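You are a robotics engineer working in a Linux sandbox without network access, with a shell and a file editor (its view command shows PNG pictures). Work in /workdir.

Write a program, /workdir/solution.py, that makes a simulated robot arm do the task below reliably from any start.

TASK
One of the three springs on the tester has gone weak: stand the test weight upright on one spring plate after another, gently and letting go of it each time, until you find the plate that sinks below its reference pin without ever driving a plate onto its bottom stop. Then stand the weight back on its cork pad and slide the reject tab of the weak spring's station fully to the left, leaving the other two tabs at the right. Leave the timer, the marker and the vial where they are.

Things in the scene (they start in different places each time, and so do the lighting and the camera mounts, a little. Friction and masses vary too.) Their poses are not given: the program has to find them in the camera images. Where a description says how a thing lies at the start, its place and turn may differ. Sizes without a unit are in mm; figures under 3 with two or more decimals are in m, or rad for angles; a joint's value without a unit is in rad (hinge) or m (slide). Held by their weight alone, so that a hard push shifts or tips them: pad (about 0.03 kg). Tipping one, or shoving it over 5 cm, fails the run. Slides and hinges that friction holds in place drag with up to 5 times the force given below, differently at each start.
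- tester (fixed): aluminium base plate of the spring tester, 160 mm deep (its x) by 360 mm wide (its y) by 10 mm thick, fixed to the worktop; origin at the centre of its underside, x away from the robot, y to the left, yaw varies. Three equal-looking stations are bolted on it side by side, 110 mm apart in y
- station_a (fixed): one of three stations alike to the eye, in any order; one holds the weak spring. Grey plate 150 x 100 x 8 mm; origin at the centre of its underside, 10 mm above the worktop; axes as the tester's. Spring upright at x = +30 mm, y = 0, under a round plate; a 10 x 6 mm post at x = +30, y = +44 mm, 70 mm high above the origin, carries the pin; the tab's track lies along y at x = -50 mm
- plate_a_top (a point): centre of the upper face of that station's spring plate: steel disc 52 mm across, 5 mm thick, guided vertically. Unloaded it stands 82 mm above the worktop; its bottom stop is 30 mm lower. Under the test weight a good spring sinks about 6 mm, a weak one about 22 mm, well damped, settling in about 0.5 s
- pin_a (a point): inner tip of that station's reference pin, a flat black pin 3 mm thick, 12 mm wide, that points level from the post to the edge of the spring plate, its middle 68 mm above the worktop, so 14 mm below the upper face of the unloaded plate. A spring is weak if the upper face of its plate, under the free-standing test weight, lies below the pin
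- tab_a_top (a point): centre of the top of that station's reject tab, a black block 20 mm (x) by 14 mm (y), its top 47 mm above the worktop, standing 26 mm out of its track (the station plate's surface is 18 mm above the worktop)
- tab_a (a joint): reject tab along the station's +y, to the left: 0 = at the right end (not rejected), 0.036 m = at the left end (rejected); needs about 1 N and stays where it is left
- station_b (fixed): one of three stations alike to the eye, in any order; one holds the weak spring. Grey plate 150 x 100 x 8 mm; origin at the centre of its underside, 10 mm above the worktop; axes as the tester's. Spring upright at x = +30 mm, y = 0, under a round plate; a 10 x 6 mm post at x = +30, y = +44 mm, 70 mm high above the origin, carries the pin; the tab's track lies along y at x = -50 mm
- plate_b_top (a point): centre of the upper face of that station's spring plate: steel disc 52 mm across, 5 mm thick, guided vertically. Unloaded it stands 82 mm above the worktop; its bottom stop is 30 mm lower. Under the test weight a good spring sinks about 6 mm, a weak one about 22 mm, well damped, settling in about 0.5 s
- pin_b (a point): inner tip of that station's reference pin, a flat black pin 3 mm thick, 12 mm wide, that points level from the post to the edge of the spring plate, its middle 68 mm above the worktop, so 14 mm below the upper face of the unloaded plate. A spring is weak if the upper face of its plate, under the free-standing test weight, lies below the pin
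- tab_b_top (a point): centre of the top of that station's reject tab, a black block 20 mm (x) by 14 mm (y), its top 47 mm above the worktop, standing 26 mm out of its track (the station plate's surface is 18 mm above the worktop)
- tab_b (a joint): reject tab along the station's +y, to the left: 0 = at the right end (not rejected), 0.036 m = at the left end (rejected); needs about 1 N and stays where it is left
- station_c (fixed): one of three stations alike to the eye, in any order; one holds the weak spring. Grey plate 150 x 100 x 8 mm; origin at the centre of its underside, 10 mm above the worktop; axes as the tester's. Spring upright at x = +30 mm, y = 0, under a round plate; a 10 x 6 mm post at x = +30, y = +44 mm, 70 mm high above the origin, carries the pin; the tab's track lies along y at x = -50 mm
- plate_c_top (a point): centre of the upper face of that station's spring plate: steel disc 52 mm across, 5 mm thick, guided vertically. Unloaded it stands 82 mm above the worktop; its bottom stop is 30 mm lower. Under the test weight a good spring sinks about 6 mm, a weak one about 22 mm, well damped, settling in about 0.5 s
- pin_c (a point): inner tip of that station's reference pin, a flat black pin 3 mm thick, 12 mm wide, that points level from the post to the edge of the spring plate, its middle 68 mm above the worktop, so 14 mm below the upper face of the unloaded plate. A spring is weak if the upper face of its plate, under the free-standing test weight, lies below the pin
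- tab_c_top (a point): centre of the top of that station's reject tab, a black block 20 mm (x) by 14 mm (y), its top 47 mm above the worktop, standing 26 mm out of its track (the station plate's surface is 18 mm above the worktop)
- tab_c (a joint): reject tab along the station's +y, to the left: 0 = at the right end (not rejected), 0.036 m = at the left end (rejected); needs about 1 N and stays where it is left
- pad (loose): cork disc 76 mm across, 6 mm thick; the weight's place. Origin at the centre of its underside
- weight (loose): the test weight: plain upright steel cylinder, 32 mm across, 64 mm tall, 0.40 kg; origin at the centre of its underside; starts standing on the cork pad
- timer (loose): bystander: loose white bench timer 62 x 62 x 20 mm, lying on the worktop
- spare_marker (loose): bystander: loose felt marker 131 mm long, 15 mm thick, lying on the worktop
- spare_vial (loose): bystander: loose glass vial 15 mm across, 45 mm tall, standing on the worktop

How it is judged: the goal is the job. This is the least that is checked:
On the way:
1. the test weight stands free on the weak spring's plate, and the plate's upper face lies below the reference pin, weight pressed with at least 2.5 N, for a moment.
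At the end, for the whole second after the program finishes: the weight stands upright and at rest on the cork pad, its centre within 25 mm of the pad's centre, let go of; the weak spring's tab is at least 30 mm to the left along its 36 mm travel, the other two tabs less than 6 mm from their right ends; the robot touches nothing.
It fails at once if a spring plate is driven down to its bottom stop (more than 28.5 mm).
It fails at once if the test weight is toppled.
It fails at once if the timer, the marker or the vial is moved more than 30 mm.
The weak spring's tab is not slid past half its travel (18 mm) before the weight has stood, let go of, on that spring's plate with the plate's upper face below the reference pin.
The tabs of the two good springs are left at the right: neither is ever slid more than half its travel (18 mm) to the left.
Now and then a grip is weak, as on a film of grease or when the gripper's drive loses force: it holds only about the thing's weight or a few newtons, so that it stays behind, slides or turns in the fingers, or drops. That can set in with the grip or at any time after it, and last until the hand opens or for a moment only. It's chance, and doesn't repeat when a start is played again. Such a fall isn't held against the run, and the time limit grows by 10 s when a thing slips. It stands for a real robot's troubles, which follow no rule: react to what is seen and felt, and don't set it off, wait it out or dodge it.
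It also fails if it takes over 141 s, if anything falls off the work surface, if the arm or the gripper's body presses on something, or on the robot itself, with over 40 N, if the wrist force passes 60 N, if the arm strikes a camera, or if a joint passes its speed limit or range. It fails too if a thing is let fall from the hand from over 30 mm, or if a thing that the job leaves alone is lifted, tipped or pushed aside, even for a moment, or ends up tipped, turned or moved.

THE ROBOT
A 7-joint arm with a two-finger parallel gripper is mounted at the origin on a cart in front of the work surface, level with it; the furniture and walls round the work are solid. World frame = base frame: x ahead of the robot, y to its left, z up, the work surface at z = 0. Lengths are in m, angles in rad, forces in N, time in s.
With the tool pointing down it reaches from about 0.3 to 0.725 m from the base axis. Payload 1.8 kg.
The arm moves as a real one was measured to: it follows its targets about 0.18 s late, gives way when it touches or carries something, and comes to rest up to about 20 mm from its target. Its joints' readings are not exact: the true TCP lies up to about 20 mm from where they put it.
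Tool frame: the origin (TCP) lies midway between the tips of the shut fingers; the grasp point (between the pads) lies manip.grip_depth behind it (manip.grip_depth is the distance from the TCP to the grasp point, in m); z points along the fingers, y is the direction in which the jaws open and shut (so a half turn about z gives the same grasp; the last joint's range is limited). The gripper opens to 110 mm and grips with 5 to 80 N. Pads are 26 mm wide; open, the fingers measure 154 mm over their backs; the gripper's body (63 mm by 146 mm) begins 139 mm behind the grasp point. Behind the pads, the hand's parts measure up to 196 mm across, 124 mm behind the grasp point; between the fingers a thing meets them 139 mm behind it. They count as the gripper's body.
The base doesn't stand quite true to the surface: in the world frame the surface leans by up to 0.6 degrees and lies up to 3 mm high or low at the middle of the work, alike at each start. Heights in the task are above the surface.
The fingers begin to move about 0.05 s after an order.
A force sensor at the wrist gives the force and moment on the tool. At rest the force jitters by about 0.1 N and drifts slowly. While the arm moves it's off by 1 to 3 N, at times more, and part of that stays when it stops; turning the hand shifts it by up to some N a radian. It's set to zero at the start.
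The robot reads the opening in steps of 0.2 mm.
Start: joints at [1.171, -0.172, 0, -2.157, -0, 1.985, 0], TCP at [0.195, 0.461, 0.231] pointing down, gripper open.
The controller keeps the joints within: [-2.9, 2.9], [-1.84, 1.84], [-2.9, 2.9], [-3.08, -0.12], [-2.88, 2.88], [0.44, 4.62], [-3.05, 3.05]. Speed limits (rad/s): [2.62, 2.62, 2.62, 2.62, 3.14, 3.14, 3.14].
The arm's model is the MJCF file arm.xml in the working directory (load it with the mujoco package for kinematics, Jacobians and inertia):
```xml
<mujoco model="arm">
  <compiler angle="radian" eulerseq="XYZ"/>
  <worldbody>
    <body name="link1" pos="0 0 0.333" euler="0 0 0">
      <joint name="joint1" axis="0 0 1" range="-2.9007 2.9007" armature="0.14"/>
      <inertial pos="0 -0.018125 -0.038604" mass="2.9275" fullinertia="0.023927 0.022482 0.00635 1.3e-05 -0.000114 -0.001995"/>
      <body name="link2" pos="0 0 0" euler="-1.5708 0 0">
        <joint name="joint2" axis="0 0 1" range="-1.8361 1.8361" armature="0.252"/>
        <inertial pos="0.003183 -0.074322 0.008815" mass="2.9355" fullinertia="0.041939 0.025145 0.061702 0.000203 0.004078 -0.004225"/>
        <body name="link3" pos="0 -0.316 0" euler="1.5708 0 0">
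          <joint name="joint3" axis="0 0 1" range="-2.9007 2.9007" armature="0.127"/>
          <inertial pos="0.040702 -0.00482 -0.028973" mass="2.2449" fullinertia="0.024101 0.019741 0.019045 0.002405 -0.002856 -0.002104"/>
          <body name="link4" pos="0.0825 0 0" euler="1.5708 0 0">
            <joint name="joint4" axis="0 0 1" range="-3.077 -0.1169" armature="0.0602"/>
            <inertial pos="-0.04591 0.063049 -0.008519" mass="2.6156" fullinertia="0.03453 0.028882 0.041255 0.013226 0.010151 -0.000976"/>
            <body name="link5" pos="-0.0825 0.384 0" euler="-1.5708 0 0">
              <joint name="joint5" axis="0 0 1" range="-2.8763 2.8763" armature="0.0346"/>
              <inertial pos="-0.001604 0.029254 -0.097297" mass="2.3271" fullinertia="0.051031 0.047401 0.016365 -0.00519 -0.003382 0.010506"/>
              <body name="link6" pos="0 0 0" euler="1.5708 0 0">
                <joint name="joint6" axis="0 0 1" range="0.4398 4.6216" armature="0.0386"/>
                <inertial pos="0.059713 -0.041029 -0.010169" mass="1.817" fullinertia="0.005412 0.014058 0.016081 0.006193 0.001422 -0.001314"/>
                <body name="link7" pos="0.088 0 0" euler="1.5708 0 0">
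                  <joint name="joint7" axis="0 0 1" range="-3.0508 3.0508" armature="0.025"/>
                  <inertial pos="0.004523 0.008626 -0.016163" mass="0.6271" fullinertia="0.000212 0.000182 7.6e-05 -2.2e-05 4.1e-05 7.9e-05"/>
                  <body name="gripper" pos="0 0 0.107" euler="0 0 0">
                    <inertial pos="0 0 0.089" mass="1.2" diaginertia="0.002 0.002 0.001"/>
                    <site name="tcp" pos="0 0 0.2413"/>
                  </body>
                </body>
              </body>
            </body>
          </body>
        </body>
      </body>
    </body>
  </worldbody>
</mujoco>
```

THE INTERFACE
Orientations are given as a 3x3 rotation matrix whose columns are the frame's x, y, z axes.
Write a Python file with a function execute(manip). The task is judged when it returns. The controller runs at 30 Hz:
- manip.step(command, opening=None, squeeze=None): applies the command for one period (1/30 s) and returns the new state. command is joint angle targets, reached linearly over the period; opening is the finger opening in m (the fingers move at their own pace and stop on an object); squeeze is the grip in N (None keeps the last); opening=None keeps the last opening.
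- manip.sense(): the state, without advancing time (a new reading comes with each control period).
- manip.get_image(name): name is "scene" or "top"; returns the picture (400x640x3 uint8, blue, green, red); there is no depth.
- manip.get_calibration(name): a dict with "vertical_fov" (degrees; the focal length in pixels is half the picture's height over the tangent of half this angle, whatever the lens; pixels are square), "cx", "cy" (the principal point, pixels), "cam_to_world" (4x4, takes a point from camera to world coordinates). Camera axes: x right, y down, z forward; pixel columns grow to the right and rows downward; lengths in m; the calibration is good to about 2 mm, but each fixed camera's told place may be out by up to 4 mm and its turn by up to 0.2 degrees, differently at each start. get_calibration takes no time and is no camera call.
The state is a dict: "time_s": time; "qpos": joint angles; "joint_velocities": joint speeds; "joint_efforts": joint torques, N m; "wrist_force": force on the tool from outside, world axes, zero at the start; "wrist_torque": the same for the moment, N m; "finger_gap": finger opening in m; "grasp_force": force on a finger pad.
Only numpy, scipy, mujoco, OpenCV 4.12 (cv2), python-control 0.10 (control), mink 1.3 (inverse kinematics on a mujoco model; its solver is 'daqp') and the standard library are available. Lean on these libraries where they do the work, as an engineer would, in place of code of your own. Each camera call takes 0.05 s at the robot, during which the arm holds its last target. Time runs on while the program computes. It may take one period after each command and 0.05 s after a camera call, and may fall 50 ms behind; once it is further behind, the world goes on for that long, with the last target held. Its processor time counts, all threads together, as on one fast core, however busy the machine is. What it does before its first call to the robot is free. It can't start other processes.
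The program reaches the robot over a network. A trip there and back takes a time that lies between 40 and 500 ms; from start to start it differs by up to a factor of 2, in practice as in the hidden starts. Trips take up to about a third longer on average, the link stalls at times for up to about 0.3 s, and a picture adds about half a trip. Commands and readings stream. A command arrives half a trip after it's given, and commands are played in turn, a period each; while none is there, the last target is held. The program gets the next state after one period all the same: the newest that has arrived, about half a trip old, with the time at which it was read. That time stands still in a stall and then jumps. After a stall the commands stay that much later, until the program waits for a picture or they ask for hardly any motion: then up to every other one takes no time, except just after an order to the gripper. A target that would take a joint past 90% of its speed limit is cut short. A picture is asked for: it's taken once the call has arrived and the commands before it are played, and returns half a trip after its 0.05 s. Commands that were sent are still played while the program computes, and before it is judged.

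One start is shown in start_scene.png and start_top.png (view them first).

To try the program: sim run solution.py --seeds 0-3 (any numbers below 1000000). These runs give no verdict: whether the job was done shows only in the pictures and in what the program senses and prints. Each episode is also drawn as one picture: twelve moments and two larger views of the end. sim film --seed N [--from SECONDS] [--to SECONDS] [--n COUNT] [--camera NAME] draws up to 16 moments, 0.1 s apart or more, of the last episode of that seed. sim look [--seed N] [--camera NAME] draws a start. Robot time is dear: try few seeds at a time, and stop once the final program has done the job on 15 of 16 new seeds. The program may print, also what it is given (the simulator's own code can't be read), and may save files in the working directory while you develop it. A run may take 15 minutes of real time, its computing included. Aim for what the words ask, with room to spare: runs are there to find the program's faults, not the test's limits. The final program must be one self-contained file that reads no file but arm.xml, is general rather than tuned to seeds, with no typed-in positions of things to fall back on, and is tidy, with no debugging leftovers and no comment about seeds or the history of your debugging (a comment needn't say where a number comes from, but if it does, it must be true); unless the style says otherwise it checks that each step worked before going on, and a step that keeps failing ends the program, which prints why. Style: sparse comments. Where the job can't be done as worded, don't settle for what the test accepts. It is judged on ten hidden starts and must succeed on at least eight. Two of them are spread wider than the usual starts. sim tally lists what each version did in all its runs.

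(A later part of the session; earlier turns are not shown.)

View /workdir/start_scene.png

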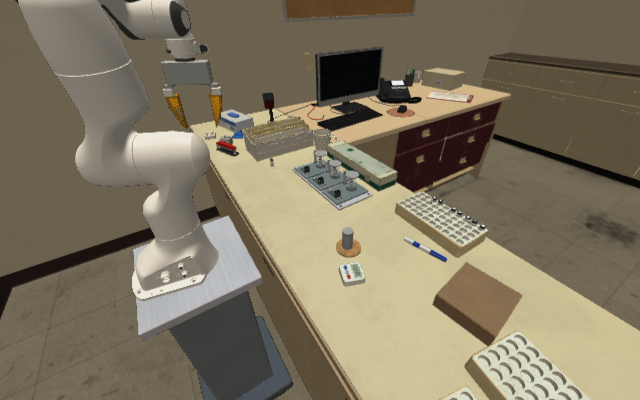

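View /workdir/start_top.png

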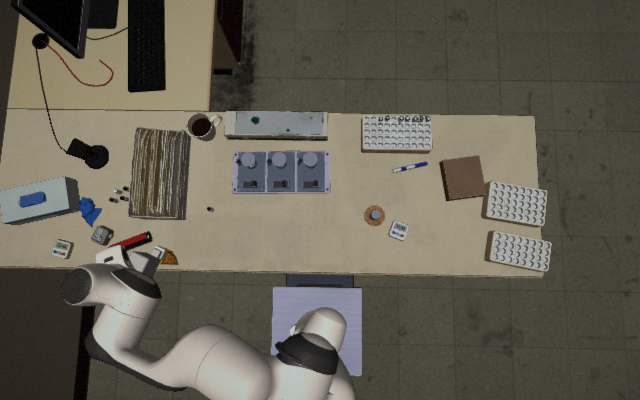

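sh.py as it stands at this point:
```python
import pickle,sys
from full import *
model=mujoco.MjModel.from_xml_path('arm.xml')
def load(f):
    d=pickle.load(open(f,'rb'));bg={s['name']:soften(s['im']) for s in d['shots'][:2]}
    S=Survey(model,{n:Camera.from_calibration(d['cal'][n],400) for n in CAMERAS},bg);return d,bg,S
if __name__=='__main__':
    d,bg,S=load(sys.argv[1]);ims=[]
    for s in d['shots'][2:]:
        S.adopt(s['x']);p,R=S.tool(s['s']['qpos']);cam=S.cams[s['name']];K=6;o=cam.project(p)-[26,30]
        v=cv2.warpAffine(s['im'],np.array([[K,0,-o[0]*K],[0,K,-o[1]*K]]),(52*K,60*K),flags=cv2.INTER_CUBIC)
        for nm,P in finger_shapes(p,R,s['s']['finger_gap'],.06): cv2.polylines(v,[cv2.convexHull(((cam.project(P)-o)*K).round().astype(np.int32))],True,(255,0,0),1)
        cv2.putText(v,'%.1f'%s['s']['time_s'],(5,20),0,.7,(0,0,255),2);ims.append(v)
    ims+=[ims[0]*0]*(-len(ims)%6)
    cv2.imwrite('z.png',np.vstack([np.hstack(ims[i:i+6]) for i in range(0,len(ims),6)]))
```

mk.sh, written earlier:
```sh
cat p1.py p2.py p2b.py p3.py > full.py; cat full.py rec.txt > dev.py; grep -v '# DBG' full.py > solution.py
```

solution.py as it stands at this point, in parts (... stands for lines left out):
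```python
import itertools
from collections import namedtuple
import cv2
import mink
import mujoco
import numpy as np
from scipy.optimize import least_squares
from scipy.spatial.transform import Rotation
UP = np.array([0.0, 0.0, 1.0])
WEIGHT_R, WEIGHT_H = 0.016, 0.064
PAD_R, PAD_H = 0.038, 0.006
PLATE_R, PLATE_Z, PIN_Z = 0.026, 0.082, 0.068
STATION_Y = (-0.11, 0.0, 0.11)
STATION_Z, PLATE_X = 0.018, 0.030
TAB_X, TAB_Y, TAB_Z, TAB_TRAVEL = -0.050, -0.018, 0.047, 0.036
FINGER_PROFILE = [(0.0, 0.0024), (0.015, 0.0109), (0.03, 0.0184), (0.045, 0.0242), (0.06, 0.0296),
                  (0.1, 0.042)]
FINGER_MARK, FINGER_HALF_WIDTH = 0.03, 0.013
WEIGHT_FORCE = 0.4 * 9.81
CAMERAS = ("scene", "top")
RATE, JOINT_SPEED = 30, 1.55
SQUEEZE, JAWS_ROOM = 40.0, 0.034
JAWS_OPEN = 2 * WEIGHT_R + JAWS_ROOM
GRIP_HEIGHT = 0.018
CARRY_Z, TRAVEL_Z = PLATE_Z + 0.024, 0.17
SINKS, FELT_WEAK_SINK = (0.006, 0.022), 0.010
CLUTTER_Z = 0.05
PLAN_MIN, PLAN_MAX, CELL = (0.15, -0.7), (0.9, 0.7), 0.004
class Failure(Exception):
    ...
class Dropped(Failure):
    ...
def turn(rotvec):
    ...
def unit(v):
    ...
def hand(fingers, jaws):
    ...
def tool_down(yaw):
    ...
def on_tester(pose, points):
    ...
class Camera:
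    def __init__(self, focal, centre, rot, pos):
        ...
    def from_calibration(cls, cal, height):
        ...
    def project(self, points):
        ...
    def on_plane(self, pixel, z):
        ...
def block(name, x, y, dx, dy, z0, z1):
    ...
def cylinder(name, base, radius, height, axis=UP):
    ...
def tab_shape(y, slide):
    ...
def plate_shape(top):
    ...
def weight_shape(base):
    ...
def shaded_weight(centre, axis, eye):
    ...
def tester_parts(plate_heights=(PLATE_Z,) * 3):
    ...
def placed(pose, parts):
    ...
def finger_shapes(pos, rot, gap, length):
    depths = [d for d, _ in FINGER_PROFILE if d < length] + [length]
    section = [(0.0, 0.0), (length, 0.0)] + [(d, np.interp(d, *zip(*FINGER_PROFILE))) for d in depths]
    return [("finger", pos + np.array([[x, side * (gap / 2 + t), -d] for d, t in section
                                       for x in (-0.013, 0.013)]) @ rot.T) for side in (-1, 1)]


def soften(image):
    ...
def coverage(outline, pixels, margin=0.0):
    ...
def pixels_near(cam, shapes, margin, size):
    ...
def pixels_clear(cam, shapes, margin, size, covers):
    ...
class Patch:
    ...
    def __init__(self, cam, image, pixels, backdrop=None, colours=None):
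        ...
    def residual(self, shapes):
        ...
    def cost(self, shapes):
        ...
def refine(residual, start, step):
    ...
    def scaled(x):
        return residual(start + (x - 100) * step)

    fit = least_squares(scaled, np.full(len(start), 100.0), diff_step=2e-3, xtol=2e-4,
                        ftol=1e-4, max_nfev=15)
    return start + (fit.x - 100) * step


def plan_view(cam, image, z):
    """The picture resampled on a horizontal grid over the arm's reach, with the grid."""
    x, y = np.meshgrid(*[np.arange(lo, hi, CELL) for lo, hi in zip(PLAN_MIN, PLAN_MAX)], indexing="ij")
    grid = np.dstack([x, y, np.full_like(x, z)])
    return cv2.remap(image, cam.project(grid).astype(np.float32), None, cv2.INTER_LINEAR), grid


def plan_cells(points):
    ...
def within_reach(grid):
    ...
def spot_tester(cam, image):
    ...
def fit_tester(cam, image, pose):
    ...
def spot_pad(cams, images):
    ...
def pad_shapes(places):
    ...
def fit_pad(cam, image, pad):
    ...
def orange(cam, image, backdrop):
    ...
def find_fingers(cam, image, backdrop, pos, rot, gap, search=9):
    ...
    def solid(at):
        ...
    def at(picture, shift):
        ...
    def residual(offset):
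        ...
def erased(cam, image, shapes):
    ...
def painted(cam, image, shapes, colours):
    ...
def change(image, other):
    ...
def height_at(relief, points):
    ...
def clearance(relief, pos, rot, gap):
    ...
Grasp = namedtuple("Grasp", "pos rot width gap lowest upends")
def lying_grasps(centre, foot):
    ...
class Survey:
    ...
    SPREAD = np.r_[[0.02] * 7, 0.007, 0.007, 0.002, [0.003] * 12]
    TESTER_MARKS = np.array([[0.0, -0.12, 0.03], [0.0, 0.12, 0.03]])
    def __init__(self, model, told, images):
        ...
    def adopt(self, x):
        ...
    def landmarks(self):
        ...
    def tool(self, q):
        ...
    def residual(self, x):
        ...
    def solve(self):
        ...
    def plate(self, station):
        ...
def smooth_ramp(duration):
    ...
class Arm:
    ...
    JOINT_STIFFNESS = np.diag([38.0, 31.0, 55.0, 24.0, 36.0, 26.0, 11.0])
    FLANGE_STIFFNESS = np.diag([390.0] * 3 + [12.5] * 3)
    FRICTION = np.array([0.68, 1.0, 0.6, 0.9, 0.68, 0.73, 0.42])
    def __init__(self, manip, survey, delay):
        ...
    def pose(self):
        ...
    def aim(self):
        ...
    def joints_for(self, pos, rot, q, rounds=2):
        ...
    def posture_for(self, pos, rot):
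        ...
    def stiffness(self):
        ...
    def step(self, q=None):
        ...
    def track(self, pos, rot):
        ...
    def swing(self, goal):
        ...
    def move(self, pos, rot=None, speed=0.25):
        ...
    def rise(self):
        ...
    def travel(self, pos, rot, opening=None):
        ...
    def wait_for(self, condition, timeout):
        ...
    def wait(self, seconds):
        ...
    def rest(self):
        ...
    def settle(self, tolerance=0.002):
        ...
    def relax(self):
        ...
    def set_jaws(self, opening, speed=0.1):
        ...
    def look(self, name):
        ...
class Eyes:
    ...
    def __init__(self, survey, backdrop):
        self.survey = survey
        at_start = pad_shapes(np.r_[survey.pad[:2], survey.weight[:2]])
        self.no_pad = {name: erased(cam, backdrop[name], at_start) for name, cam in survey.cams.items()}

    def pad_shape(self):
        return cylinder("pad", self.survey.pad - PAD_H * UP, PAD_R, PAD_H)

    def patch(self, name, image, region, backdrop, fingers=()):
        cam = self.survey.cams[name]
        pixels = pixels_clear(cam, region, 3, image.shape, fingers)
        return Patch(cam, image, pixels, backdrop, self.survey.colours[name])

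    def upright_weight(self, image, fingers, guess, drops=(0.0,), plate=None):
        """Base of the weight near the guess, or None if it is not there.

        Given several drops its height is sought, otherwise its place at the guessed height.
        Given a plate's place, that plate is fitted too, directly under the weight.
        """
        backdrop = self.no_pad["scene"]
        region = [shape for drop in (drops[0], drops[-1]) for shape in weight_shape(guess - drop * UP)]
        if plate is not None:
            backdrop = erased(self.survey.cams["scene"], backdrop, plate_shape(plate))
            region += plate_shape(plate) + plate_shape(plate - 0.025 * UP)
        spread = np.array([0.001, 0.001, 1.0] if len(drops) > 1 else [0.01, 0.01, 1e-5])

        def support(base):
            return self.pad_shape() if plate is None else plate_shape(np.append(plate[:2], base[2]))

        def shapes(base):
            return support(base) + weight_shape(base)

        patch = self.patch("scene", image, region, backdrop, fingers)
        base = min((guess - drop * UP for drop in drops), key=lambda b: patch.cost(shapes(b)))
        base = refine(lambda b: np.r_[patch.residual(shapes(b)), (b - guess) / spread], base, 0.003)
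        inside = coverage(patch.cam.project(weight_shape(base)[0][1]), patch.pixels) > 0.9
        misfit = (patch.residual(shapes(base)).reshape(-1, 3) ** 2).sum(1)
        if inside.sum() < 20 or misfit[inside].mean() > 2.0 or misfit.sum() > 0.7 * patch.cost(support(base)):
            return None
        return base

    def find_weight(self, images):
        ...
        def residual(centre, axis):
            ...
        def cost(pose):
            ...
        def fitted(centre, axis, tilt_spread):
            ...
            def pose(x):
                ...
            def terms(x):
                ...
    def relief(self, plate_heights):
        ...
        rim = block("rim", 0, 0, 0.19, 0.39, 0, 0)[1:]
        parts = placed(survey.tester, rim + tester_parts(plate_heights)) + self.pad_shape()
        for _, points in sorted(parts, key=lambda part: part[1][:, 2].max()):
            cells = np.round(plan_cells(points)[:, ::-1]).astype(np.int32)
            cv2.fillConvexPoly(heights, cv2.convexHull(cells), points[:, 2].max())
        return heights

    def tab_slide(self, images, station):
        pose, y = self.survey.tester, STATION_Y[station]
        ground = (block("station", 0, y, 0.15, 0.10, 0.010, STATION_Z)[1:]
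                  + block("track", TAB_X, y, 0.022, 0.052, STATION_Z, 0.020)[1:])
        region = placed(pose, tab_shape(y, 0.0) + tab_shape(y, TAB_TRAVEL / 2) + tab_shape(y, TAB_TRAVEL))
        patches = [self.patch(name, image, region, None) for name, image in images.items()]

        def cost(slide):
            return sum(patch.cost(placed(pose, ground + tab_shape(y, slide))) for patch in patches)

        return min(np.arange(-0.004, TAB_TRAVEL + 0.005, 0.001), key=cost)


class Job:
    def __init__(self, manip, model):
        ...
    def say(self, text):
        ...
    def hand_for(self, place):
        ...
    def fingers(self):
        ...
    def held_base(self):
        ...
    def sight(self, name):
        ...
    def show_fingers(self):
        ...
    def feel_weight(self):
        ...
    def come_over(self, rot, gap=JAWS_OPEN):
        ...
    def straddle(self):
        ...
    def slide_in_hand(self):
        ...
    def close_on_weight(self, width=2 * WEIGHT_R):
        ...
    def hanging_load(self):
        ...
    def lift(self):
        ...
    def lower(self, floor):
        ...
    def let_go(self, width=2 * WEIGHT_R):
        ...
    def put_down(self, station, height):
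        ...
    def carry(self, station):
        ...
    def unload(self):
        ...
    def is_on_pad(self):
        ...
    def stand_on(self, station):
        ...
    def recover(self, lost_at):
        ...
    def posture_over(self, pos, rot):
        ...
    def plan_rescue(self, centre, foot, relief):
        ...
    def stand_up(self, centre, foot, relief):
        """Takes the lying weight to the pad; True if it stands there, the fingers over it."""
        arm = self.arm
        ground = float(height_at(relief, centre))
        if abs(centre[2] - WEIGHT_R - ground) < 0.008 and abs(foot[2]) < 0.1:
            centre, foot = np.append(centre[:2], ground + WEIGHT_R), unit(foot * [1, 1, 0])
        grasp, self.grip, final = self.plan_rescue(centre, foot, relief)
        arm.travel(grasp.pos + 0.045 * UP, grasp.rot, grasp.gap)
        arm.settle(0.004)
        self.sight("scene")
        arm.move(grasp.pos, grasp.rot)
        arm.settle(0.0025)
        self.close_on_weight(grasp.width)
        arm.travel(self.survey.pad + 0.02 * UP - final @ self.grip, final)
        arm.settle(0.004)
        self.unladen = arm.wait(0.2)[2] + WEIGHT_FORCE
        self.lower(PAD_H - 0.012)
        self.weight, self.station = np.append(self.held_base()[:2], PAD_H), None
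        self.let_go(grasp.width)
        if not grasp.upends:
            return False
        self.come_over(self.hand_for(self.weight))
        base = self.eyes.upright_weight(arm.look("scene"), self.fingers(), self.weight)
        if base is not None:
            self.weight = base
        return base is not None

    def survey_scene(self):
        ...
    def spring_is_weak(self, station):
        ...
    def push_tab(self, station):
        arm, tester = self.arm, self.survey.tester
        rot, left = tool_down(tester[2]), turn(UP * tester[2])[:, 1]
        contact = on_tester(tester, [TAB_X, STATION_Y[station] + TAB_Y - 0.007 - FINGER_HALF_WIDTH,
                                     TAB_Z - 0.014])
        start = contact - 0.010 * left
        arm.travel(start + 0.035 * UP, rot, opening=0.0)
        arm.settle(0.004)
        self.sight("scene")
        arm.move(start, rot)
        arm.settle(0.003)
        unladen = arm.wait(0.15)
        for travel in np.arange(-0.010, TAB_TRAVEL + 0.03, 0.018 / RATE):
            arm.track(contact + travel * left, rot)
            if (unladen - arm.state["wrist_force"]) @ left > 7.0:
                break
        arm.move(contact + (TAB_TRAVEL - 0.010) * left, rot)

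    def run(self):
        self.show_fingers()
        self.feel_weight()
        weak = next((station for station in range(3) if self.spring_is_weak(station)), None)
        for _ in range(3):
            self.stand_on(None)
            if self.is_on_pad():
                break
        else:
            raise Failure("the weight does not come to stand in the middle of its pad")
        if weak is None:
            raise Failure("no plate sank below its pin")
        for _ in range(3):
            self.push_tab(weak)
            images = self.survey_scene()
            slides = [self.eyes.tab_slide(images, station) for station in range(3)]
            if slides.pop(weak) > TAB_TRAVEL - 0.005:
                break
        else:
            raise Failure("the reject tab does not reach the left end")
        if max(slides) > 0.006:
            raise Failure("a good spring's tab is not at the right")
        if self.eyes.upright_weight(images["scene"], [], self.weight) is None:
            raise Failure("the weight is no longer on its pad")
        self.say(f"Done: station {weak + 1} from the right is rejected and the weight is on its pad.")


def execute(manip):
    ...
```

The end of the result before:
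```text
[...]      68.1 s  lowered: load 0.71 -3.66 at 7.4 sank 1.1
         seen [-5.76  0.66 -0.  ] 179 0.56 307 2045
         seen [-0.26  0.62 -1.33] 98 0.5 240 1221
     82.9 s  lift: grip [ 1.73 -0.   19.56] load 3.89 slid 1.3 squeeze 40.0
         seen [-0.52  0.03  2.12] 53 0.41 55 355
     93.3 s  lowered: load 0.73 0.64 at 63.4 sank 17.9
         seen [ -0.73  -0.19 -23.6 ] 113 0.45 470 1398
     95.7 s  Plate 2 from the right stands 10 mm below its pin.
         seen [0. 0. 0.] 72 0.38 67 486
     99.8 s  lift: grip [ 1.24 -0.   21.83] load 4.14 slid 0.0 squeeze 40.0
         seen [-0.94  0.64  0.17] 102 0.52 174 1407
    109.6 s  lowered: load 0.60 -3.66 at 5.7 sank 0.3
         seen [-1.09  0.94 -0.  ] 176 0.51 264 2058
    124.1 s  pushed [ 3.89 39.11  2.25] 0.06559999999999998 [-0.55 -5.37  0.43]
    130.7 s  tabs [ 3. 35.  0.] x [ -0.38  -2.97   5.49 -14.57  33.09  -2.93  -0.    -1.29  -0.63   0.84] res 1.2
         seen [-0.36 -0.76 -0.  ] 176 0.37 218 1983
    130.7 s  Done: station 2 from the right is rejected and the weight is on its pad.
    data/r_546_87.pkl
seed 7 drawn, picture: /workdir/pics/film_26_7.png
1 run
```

```bash
cd /workdir; cat > t11.py <<'E'
from sh import *
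import glob
for f in sorted(glob.glob('data/r_*')):
    d,bg,S=load(f)
    if len(d['shots'])<12: continue
    S.adopt(d['x']);E=Eyes(S,bg);im={'scene':soften(d['shots'][-2]['im'])}
    print(f,[round(E.tab_slide({'scene':bg['scene']},i)*1e3) for i in range(3)],[round(E.tab_slide(im,i)*1e3) for i in range(3)])
E
python t11.py | grep -v score; cat p2.py p3.py | grep -v DBG | sed -n '60,520p'
```

```text
data/r_455_164.pkl [0, 2, 0] [35, 2, 0]
data/r_455_165.pkl [0, 2, 0] [35, 2, 0]
data/r_456_164.pkl [0, 2, 0] [35, 2, 0]
data/r_474_83.pkl [2, 2, -2] [36, 2, -2]
data/r_524_3.pkl [2, 2, 1] [36, 2, 1]
data/r_525_3.pkl [2, 2, 1] [36, 2, 0]
data/r_526_81.pkl [1, 2, 0] [1, 2, 33]
data/r_539_78.pkl [2, 2, -1] [34, 2, -1]
data/r_541_110.pkl [3, 1, 0] [37, 1, 0]
data/r_545_87.pkl [3, 1, -3] [3, 35, -3]
data/r_546_87.pkl [3, 1, -3] [3, 36, -3]
data/r_548_13.pkl [2, 2, 1] [2, 2, 34]
data/r_551_13.pkl [1, 1, 3] [1, 36, 3]
data/r_562_67.pkl [2, 1, 0] [2, 36, 0]
    def solve(self):
        fit = least_squares(self.residual, self.x, x_scale=0.005, ftol=1e-3, max_nfev=6)
        self.adopt(fit.x)

    def plate(self, station):
        return on_tester(self.tester, [PLATE_X, STATION_Y[station], PLATE_Z])


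def smooth_ramp(duration):
    u = np.linspace(0, 1, int(duration * RATE) + 2)[1:]
    return u ** 3 * (10 - 15 * u + 6 * u * u)


class Arm:
    """Streams tool poses, with feed-forward for joint friction, sag and the load."""

    JOINT_STIFFNESS = np.diag([38.0, 31.0, 55.0, 24.0, 36.0, 26.0, 11.0])
    FLANGE_STIFFNESS = np.diag([390.0] * 3 + [12.5] * 3)
    FRICTION = np.array([0.68, 1.0, 0.6, 0.9, 0.68, 0.73, 0.42])

    def __init__(self, manip, survey, delay):
        self.manip, self.survey, self.delay = manip, survey, delay
        self.state = manip.sense()
        self.q = np.array(self.state["qpos"])
        self.bias = np.array([0.0, -2.1, 0.1, 0.9, 0.0, 0.12, 0.0])
        self.sliding = np.zeros(7)
        self.load = 0.0
        self.opening, self.squeeze = self.state["finger_gap"], SQUEEZE
        self.holding = False
        model = survey.model
        self.config = mink.Configuration(model)
        self.reach = mink.FrameTask("tcp", "site", position_cost=1.0, orientation_cost=0.3)
        self.posture = mink.PostureTask(model, cost=[0, 0, 0.03, 0, 0, 0, 0])
        self.posture.set_target(np.zeros(7))
        strides = {model.joint(i).name: 0.25 for i in range(model.njnt)}
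        self.limits = [mink.ConfigurationLimit(model, min_distance_from_limits=0.08),
                       mink.VelocityLimit(model, strides)]

    def pose(self):
        return self.survey.tool(self.state["qpos"])

    def aim(self):
        return self.survey.tool(self.q)

    def joints_for(self, pos, rot, q, rounds=2):
        survey = self.survey
        self.config.update(q + survey.offsets)
        self.reach.set_target(mink.SE3.from_rotation_and_translation(
            mink.SO3.from_matrix(survey.level.T @ rot), survey.level.T @ (pos - survey.origin)))
        for _ in range(rounds):
            speed = mink.solve_ik(self.config, [self.reach, self.posture], 1.0, "daqp",
                                  damping=1e-4, limits=self.limits)
            self.config.integrate_inplace(speed, 1.0)
        return self.config.q - survey.offsets

    def posture_for(self, pos, rot):
        """Elbow-up joint angles for a pose, or None if it is out of reach."""
        heading = np.arctan2(pos[1], pos[0])
        roll = (np.arctan2(rot[1, 0], rot[0, 0]) - heading + np.pi) % (2 * np.pi) - np.pi
        q = self.joints_for(pos, rot, np.array([heading, 0.2, 0, -2.1, 0, 2.3, np.clip(-roll, -2.8, 2.8)]), 14)
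        reached, reached_rot = self.survey.tool(q)
        if np.linalg.norm(reached - pos) < 0.003 and np.linalg.norm(reached_rot - rot) < 0.03:
            return q
        return None

    def stiffness(self):
        """Joint stiffness matrix, and the joint torques that carry 1 N at the TCP."""
        model, data = self.survey.model, self.config.data
        self.config.update(self.q)
        flange, tip = np.zeros((6, 7)), np.zeros((3, 7))
        mujoco.mj_jacBody(model, data, flange[:3], flange[3:], model.body("gripper").id)
        mujoco.mj_jacSite(model, data, tip, None, model.site("tcp").id)
        return self.JOINT_STIFFNESS + flange.T @ self.FLANGE_STIFFNESS @ flange, tip[2]

    def step(self, q=None):
        if q is not None:
            self.sliding = np.clip(self.sliding + (q - self.q) / 0.0008, -1, 1)
            self.q = q
        stiffness, lever = self.stiffness()
        torque = self.bias + self.FRICTION * self.sliding + self.load * lever
        self.state = self.manip.step(self.q + np.linalg.solve(stiffness, torque),
                                     opening=self.opening, squeeze=self.squeeze)
        if self.holding and self.state["finger_gap"] < 1.5 * WEIGHT_R:
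            self.holding, self.load = False, 0.0
            raise Dropped("the weight slipped out of the fingers")

    def track(self, pos, rot):
        goal = self.joints_for(pos, rot, self.q)
        count = int(np.abs(goal - self.q).max() * RATE / JOINT_SPEED) + 1
        for q in np.linspace(self.q, goal, count + 1)[1:]:
            self.step(q)

    def swing(self, goal):
        """Moves straight in joint space."""
        if goal is None:
            raise Failure("a pose is out of reach")
        start = self.q
        for u in smooth_ramp(max(1.9 * np.abs(goal - start).max() / JOINT_SPEED, 1.5)):
            self.step(start + u * (goal - start))

    def move(self, pos, rot=None, speed=0.25):
        start, start_rot = self.aim()
        spin = Rotation.from_matrix((start_rot if rot is None else rot) @ start_rot.T).as_rotvec()
        distance, angle = np.linalg.norm(pos - start), np.linalg.norm(spin)
        for u in smooth_ramp(max(distance / speed, angle / 0.7, 0.3 + 3.4 * np.sqrt(distance))):
            self.track(start + u * (pos - start), turn(u * spin) @ start_rot)
        if np.linalg.norm(self.aim()[0] - pos) > 0.005:
            raise Failure(f"the point {np.round(pos, 3)} is out of reach")

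    def rise(self):
        here = self.aim()[0]
        if here[2] < TRAVEL_Z - 0.01:
            self.move(np.append(here[:2], TRAVEL_Z))

    def travel(self, pos, rot, opening=None):
        """Goes to a pose by way of a height that clears everything on the tester."""
        self.rise()
        if opening is not None:
            self.opening = opening
        self.swing(self.posture_for(np.append(pos[:2], max(pos[2], TRAVEL_Z)), rot))
        self.move(pos, rot)

    def wait_for(self, condition, timeout):
        for _ in range(round(timeout * RATE)):
            self.step()
            if condition(self.state):
                return True
        return False

    def wait(self, seconds):
        """Holds still; returns the mean wrist force."""
        forces = []
        for _ in range(max(1, round(seconds * RATE))):
            self.step()
            forces.append(self.state["wrist_force"])
        return np.mean(forces, axis=0)

    def rest(self):
        self.wait(self.delay + 0.1)
        still_since = self.state["time_s"]
        for _ in range(2 * RATE):
            self.step()
            if np.abs(self.state["joint_velocities"]).max() > 0.012:
                still_since = self.state["time_s"]
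            elif self.state["time_s"] - still_since > 0.09:
                break

    def settle(self, tolerance=0.002):
        """Comes to rest, and trims the feed-forward until the tool is where it is aimed."""
        for _ in range(4):
            self.rest()
            (pos, rot), (goal, goal_rot) = self.pose(), self.aim()
            if np.linalg.norm(pos - goal) < tolerance and np.linalg.norm(rot - goal_rot) < 0.04:
                return
            if np.linalg.norm(pos - goal) > 0.03:
                raise Failure("the arm is held back from its target")
            error = self.q - self.state["qpos"]
            self.bias += 0.6 * self.stiffness()[0] @ error
            self.sliding = np.clip(self.sliding + error / 0.002, -1, 1)

    def relax(self):
        """Aims at where the arm is, so that it stops pressing."""
        self.q, self.sliding = np.array(self.state["qpos"]), np.zeros(7)

    def set_jaws(self, opening, speed=0.1):
        count = int(abs(opening - self.opening) / speed * RATE) + 1
        for self.opening in np.linspace(self.opening, opening, count + 1)[1:]:
            self.step()

    def look(self, name):
        image = soften(self.manip.get_image(name))
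        self.state = self.manip.sense()
        return image


class Job:
    def __init__(self, manip, model):
        began = manip.sense()["time_s"]
        self.backdrop = {name: soften(manip.get_image(name)) for name in CAMERAS}
        # A picture takes one and a half trips over the network, and 0.05 s.
        trip = float(np.clip(((manip.sense()["time_s"] - began) / 2 - 0.05) / 1.5, 0.1, 0.6))
        told = {name: Camera.from_calibration(manip.get_calibration(name), image.shape[0])
                for name, image in self.backdrop.items()}
        self.survey = Survey(model, told, self.backdrop)
        self.eyes = Eyes(self.survey, self.backdrop)
        self.arm = Arm(manip, self.survey, trip)
        self.home = self.arm.q
        self.weight = self.survey.weight  # its base, where it last stood
        self.station = None  # whose plate it last stood on
        self.grip = np.zeros(3)  # its base in the tool frame while held
        self.unladen = 0.0  # vertical wrist force with nothing held

    def say(self, text):
        print(f"{self.arm.state['time_s']:5.1f} s  {text}")

    def hand_for(self, place):
        """Jaws across the scene camera's view, as far as the tester's posts allow."""
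        view = place - self.survey.cams["scene"].pos
        across, yaw = np.arctan2(view[1], view[0]) - np.pi / 2, self.survey.tester[2]
        return tool_down(np.clip(across, yaw - 0.6, yaw + 0.6))

    def fingers(self):
        return finger_shapes(*self.arm.pose(), self.arm.state["finger_gap"], 0.11)

    def held_base(self):
        pos, rot = self.arm.pose()
        return pos + rot @ self.grip

    def sight(self, name):
        """Finds the fingers in a picture and refines the survey; False if they are hidden."""
        arm, survey = self.arm, self.survey
        image = arm.look(name)
        pixel = find_fingers(survey.cams[name], image, self.backdrop[name], *arm.pose(),
                             arm.state["finger_gap"])
        if pixel is None:
            return False
        survey.sightings.append((name, np.array(arm.state["qpos"]), pixel))
        survey.solve()
        return True

    def show_fingers(self):
        """Tilts the hand out from under the arm, so that both cameras see the fingers."""
        arm, survey = self.arm, self.survey
        arm.opening = 0.0
        for share in (0.1, 0.5, 0.9):
            x, y, _ = (1 - share) * survey.plate(1) + share * survey.pad
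            arm.swing(np.array([np.arctan2(y, x), -0.32, 0.0, -2.79, 0.0, 3.17, -0.33]))
            arm.rest()
            if all([self.sight(name) for name in CAMERAS]):
                return
        raise Failure("the fingers are not seen by both cameras")

    def feel_weight(self):
        """Touches the top of the weight with the shut fingers, which fixes the hand's height."""
        arm, survey = self.arm, self.survey
        rot, top = self.hand_for(survey.weight), WEIGHT_H * UP
        arm.swing(arm.posture_for(survey.weight + top + 0.06 * UP, rot))
        arm.rest()
        if not self.sight("scene"):
            raise Failure("the fingers are not seen above the weight")
        arm.move(survey.weight + top + 0.015 * UP, rot)
        arm.settle(0.004)
        unladen = arm.wait(0.15)[2]
        pos, pressing = arm.aim()[0], 0.0
        while pressing < 1.2:
            pos = pos - 0.012 / RATE * UP
            if pos[2] < PAD_H + WEIGHT_H - 0.022:
                raise Failure("the top of the weight was not felt")
            arm.track(pos, rot)
            pressing += 0.5 * (arm.state["wrist_force"][2] - unladen - pressing)
        survey.touches.append((np.array(arm.state["qpos"]), PAD_H + WEIGHT_H))
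        arm.move(survey.weight + top + 0.018 * UP)
        survey.solve()
        self.weight = survey.weight
        arm.opening = JAWS_OPEN
        arm.settle(0.004)
        self.sight("scene")

    def come_over(self, rot, gap=JAWS_OPEN):
        """Brings the open fingers over the standing weight."""
        arm = self.arm
        arm.travel(self.weight + (WEIGHT_H + 0.018) * UP, rot, gap)
        arm.settle(0.004)
        self.sight("scene")

    def straddle(self):
        """Brings the open fingers round the standing weight, from around it or above it."""
        arm = self.arm
        off = arm.pose()[0] - self.weight - GRIP_HEIGHT * UP
        if np.hypot(*off[:2]) > 0.003 or abs(off[2]) > 0.006:
            arm.move(self.weight + GRIP_HEIGHT * UP, speed=0.05)
            arm.settle(0.0025)

    def slide_in_hand(self):
        """How far the held weight has slid down, allowed for from now on; None if it is askew."""
        image = self.arm.look("scene")
        guess = self.held_base()
        base = self.eyes.upright_weight(image, self.fingers(), guess, np.arange(-0.004, 0.04, 0.002))
        if base is None:
            return None
        self.grip[2] += guess[2] - base[2]
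        return guess[2] - base[2]

    def close_on_weight(self, width=2 * WEIGHT_R):
        arm = self.arm
        self.unladen = arm.wait(0.2)[2]
        arm.set_jaws(width - 0.004, 0.07)
        arm.opening = 0.0
        arm.wait_for(lambda state: state["grasp_force"] > 0.8 * SQUEEZE, arm.delay + 0.7)
        arm.holding, arm.load = True, WEIGHT_FORCE

    def hanging_load(self):
        return self.unladen - self.arm.wait(0.2)[2]

    def lift(self):
        """Grips the weight and lifts it a little; True if the grip is sound."""
        arm = self.arm
        self.close_on_weight()
        pos, rot = arm.pose()
        self.grip = rot.T @ (self.weight - pos) * [1, 0, 1]
        rise = 0.015 if self.station is None else PLATE_Z + 0.009 - self.weight[2]
        arm.move(arm.aim()[0] + rise * UP)
        arm.rest()
        load, slid = self.hanging_load(), self.slide_in_hand()
        firm = load > 0.7 * WEIGHT_FORCE and arm.state["grasp_force"] > SQUEEZE / 2
        return firm and slid is not None and slid < 0.007

    def lower(self, floor):
        """Lowers the weight ever more slowly as its load passes to what it stands on.

        Returns the distance that the weight sank while the load passed.
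        """
        arm = self.arm
        load = self.hanging_load()
        if abs(load - WEIGHT_FORCE) < 0.8:
            self.unladen += WEIGHT_FORCE - load
            load = WEIGHT_FORCE
        pos, rot = arm.aim()
        start = touched = self.held_base()[2]
        while load > 0.2 * WEIGHT_FORCE and self.held_base()[2] > floor:
            pos = pos - 0.015 * min(load / WEIGHT_FORCE, 1.0) / RATE * UP
            arm.track(pos, rot)
            load += 0.5 * (self.unladen - arm.state["wrist_force"][2] - load)
            if load > 0.8 * WEIGHT_FORCE:
                touched = self.held_base()[2]
        arm.wait(arm.delay + 0.1)
        return touched - self.held_base()[2]

    def let_go(self, width=2 * WEIGHT_R):
        arm = self.arm
        arm.holding, arm.load, arm.opening = False, 0.0, width
        arm.relax()
        arm.set_jaws(width + JAWS_ROOM)
        if not arm.wait_for(lambda state: state["finger_gap"] > arm.opening - 0.01, 2.0):
            raise Failure("the fingers do not open")

    def put_down(self, station, height):
        """Stands the weight on what is below it and sees it standing free; returns the felt sink."""
        arm = self.arm
        sank = self.lower(height - (0.008 if station is None else 0.022))
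        guess = np.append(self.held_base()[:2], height)
        self.let_go()
        arm.wait(0.6)
        image = arm.look("scene")
        if station is None:
            base = self.eyes.upright_weight(image, self.fingers(), guess)
        else:
            base = self.eyes.upright_weight(image, self.fingers(), guess, np.arange(0, 0.03, 0.002),
                                            self.survey.plate(station))
        if base is None:
            raise Dropped("the weight is not standing where it was put")
        self.weight, self.station = base, station
        return sank

    def carry(self, station):
        arm = self.arm
        place = self.survey.pad if station is None else self.survey.plate(station)
        rot = self.hand_for(place)
        arm.move(arm.aim()[0] + (CARRY_Z - self.held_base()[2]) * UP)
        arm.move(np.append(place[:2], CARRY_Z) - rot @ self.grip, rot, 0.16)
        if station is None:
            arm.move(place + 0.035 * UP - rot @ self.grip)
        arm.settle(0.003)
        if self.slide_in_hand() is None:
            self.unload()
            raise Dropped("the weight has turned in the fingers")
        return self.put_down(station, place[2])

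    def unload(self):
        """Puts a weight that is held askew down on the pad, where it is easy to take up again."""
        arm, pad = self.arm, self.survey.pad
        self.grip = np.zeros(3)
        arm.travel(pad + (WEIGHT_H + 0.012) * UP, self.hand_for(pad))
        arm.rest()
        self.lower(PAD_H + 0.008)
        self.let_go()

    def is_on_pad(self):
        return np.linalg.norm(self.weight - self.survey.pad) < 0.012

    def stand_on(self, station):
        """Moves the weight to a station's plate, or to the pad for None; returns the felt sink."""
        for _ in range(5):
            try:
                self.straddle()
                if self.lift():
                    return self.carry(station)
                self.say("The grip is weak: putting the weight back to grip it anew.")
                self.put_down(self.station, self.weight[2] if self.station is None else PLATE_Z)
            except Dropped as reason:
                self.say(f"Recovering: {reason}.")
                self.recover(self.arm.pose()[0])
                if station is None and self.is_on_pad():
                    return 0.0
        raise Failure("the weight keeps slipping")

    def recover(self, lost_at):
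        """Finds the dropped weight, stands it up if need be, and brings the fingers over it."""
        for _ in range(4):
            centre, axis = self.eyes.find_weight(self.survey_scene())
            upright = abs(axis[2]) > 0.8
            self.weight = centre - (WEIGHT_H / 2 if upright else WEIGHT_R) * UP
            self.station, plate_heights = None, [PLATE_Z] * 3
            for station in range(3):
                off = self.weight - self.survey.plate(station)
                if np.hypot(*off[:2]) < PLATE_R + 0.004 and off[2] > -0.035:
                    self.weight[2] = PLATE_Z - min(SINKS, key=lambda sink: abs(sink + off[2]))
                    self.station, plate_heights[station] = station, self.weight[2]
            relief = self.eyes.relief(plate_heights)
            if upright:
                break
            # It has most likely fallen away from where its foot came down.
            foot = axis if axis @ ((lost_at - centre) * [1, 1, 0]) > 0 else -axis
            try:
                if self.stand_up(centre, foot, relief):
                    return
            except Dropped as reason:
                self.say(f"Recovering: {reason}.")
            lost_at = self.arm.pose()[0]
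        else:
            raise Failure("the weight could not be stood up again")
        usual, grasp = self.hand_for(self.weight), self.weight + GRIP_HEIGHT * UP
        for gap, yaw in itertools.product((JAWS_OPEN, 0.048), sorted(np.arange(-2.0, 1.2, 0.15), key=abs)):
            rot = turn(yaw * UP) @ usual
            if clearance(relief, grasp, rot, gap + 0.004) > 0.003:
                return self.come_over(rot, gap)
        raise Failure("there is no room for the fingers round the weight")

    def posture_over(self, pos, rot):
        """Joint angles at travel height above a pose, if the way down to it is sound."""
        low, high = (self.arm.posture_for(p, rot) for p in (pos, np.append(pos[:2], TRAVEL_Z)))
        if low is None or high is None or np.abs(low - high).max() > 0.9 or abs(high[6]) > 2.7:
            return None
        return high

    def plan_rescue(self, centre, foot, relief):
        """A grasp of the lying weight that has room, and the hand's attitude over the pad."""
        for grasp in lying_grasps(centre, foot):
            if clearance(relief, grasp.pos, grasp.rot, grasp.gap) < -0.001:
                continue
            start = self.posture_over(grasp.pos, grasp.rot)
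            if start is None:
                continue
            grip = grasp.rot.T @ (grasp.lowest - grasp.pos)
            turned = Rotation.align_vectors([-UP], [grasp.lowest - centre])[0].as_matrix() @ grasp.rot
            options = []
            for yaw in np.arange(8) * np.pi / 4:
                final = turn(yaw * UP) @ turned
                pos = self.survey.pad - final @ grip
                room = clearance(relief, pos, final, grasp.width + JAWS_ROOM)
                end = self.posture_over(pos, final) if room > (0.012 if grasp.upends else 0.0) else None
                if end is not None and all(self.survey.tool(q)[0][2] > TRAVEL_Z - 0.03
                                           for q in np.linspace(start, end, 8)):
                    options.append((np.linalg.norm(end - start), final))
            if options:
                return grasp, grip, min(options, key=lambda option: option[0])[1]
        raise Failure("the lying weight cannot be reached")

    def stand_up(self, centre, foot, relief):
        """Takes the lying weight to the pad; True if it stands there, the fingers over it."""
        arm = self.arm
```

```bash
cd /workdir; python - <<'E'
s=open('p2.py').read()
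s=s.replace("if np.linalg.norm(pos - goal) < tolerance and np.linalg.norm(rot - goal_rot) < 0.04:","if np.linalg.norm((pos - goal) * [1, 1, 0.6]) < tolerance and np.linalg.norm(rot - goal_rot) < 0.04:")
s=s.replace('self.opening, self.squeeze = self.state["finger_gap"], SQUEEZE','self.opening = self.state["finger_gap"]').replace("squeeze=self.squeeze","squeeze=SQUEEZE").replace("def settle(self, tolerance=0.002)","def settle(self, tolerance)")
s=s.replace('''        q = self.joints_for(pos, rot, np.array([heading, 0.2, 0, -2.1, 0, 2.3, np.clip(-roll, -2.8, 2.8)]), 14)
''','''        elbow_up = np.array([heading, 0.2, 0, -2.1, 0, 2.3, np.clip(-roll, -2.8, 2.8)])
        q = self.joints_for(pos, rot, elbow_up, 14)
''')
open('p2.py','w').write(s)
s=open('p2b.py').read()
s=s.replace("def tab_slide(self, images, station)","def tab_slide(self, image, station)").replace('''        patches = [self.patch(name, image, region, None) for name, image in images.items()]

        def cost(slide):
            return sum(patch.cost(placed(pose, ground + tab_shape(y, slide))) for patch in patches)

        return min(np.arange(-0.004, TAB_TRAVEL + 0.005, 0.001), key=cost)
''','''        patch = self.patch(image, region, None)
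        return min(np.arange(-0.004, TAB_TRAVEL + 0.005, 0.001),
                   key=lambda slide: patch.cost(placed(pose, ground + tab_shape(y, slide))))
''').replace("def patch(self, name, image","def patch(self, image").replace('self.patch("scene", image','self.patch(image').replace('''        cam = self.survey.cams[name]
        pixels = pixels_clear''','''        cam = self.survey.cams["scene"]
        pixels = pixels_clear''').replace("backdrop, self.survey.colours[name])\n\n    def upright",'backdrop, self.survey.colours["scene"])\n\n    def upright')
open('p2b.py','w').write(s)
s=open('p3.py').read()
s=s.replace("start = touched =","touched =").replace('''        arm.move(grasp.pos, grasp.rot)
        arm.settle(0.0025)''','''        arm.move(grasp.pos, grasp.rot)
        arm.settle(0.002)''')
s=s.replace('''            images = self.survey_scene()
            slides = [self.eyes.tab_slide(images, station)''','''            image = self.arm.look("scene")
            slides = [self.eyes.tab_slide(image, station)''').replace('upright_weight(images["scene"], []','upright_weight(image, []')
s=s.replace('''        arm.move(contact + (TAB_TRAVEL - 0.010) * left, rot)
''','''        arm.move(contact + (TAB_TRAVEL - 0.010) * left, rot)
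        arm.rise()
        arm.rest()
''').replace("survey_scene","clear_view")
s=s.replace('''self.say(f"Done: station {weak + 1} from the right is rejected and the weight is on its pad.")''','''self.say(f"Done: station {weak + 1} from the right is rejected, and the weight stands "
                 f"{np.linalg.norm(self.weight - self.survey.pad) * 1000:.0f} mm from its pad's centre.")''')
s=s.replace('''            if slides.pop(weak)''','''            self.say("Tabs from the right: " + ", ".join(f"{slide * 1000:.0f} mm" for slide in slides))
            if slides.pop(weak)''')
open('p3.py','w').write(s)
s=open('p1.py').read()
s='"""Finds the weak spring with the test weight, returns the weight and sets the reject tab."""\n'+s
s=s.replace("def plan_view(cam, image, z):","def plan_view(cam, image, z):").replace("FINGER_PROFILE = [","# Finger thickness against distance from the tip.\nFINGER_PROFILE = [").replace("for x in (-0.013, 0.013)]","for x in (-FINGER_HALF_WIDTH, FINGER_HALF_WIDTH)]")
s=s.replace('''    return [("finger", pos + np.array([[x, side * (gap / 2 + t), -d] for d, t in section
                                       for x in (-FINGER_HALF_WIDTH, FINGER_HALF_WIDTH)]) @ rot.T) for side in (-1, 1)]''','''    finger = np.array([[x * FINGER_HALF_WIDTH, gap / 2 + t, -d] for d, t in section for x in (-1, 1)])
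    return [("finger", pos + (finger * [1, side, 1]) @ rot.T) for side in (-1, 1)]''')
open('p1.py','w').write(s)
E
sh mk.sh; python -m pyflakes solution.py 2>&1 | head; awk 'length>112' solution.py; wc -l solution.py
cat > t12.py <<'E'
from sh import *
import glob
for f in sorted(glob.glob('data/r_*')):
    d,bg,S=load(f);S.adopt(d['x']);L=[l[2] for l in d['log']]
    P=np.array([S.tool(s['qpos'])[0] for s in L]);F=np.array([s['wrist_force'][2] for s in L]);g=np.array([s['finger_gap'] for s in L])
    for i in range(3):
        m=(np.linalg.norm((P-S.plate(i))[:,:2],axis=1)<.01)&(P[:,2]<.088)
        if m.sum()>30 and (m&(g>.06)).sum()>5:
            free=np.median(F[m&(g>.06)]);print(f,i,'max press',np.convolve(F[m]-free,np.ones(3)/3,'valid').max().round(2),'min z',P[m,2].min().round(4))
E
python t12.py | grep -v score
```

```text
1141 solution.py
data/r_455_164.pkl 0 max press 0.19 min z 0.0795
data/r_455_165.pkl 0 max press 0.12 min z 0.08
data/r_456_164.pkl 0 max press 0.18 min z 0.0791
data/r_474_83.pkl 0 max press 0.11 min z 0.0795
data/r_524_3.pkl 0 max press 0.3 min z 0.0786
data/r_525_3.pkl 0 max press 0.23 min z 0.0741
data/r_526_81.pkl 2 max press 0.16 min z 0.0799
data/r_539_78.pkl 0 max press 0.12 min z 0.0799
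data/r_541_110.pkl 0 max press 0.14 min z 0.0815
data/r_545_87.pkl 1 max press 0.16 min z 0.0762
data/r_546_87.pkl 1 max press 0.13 min z 0.0805
data/r_548_13.pkl 2 max press 0.23 min z 0.077
data/r_551_13.pkl 1 max press 0.19 min z 0.0768
data/r_562_67.pkl 1 max press 0.26 min z 0.0761
```

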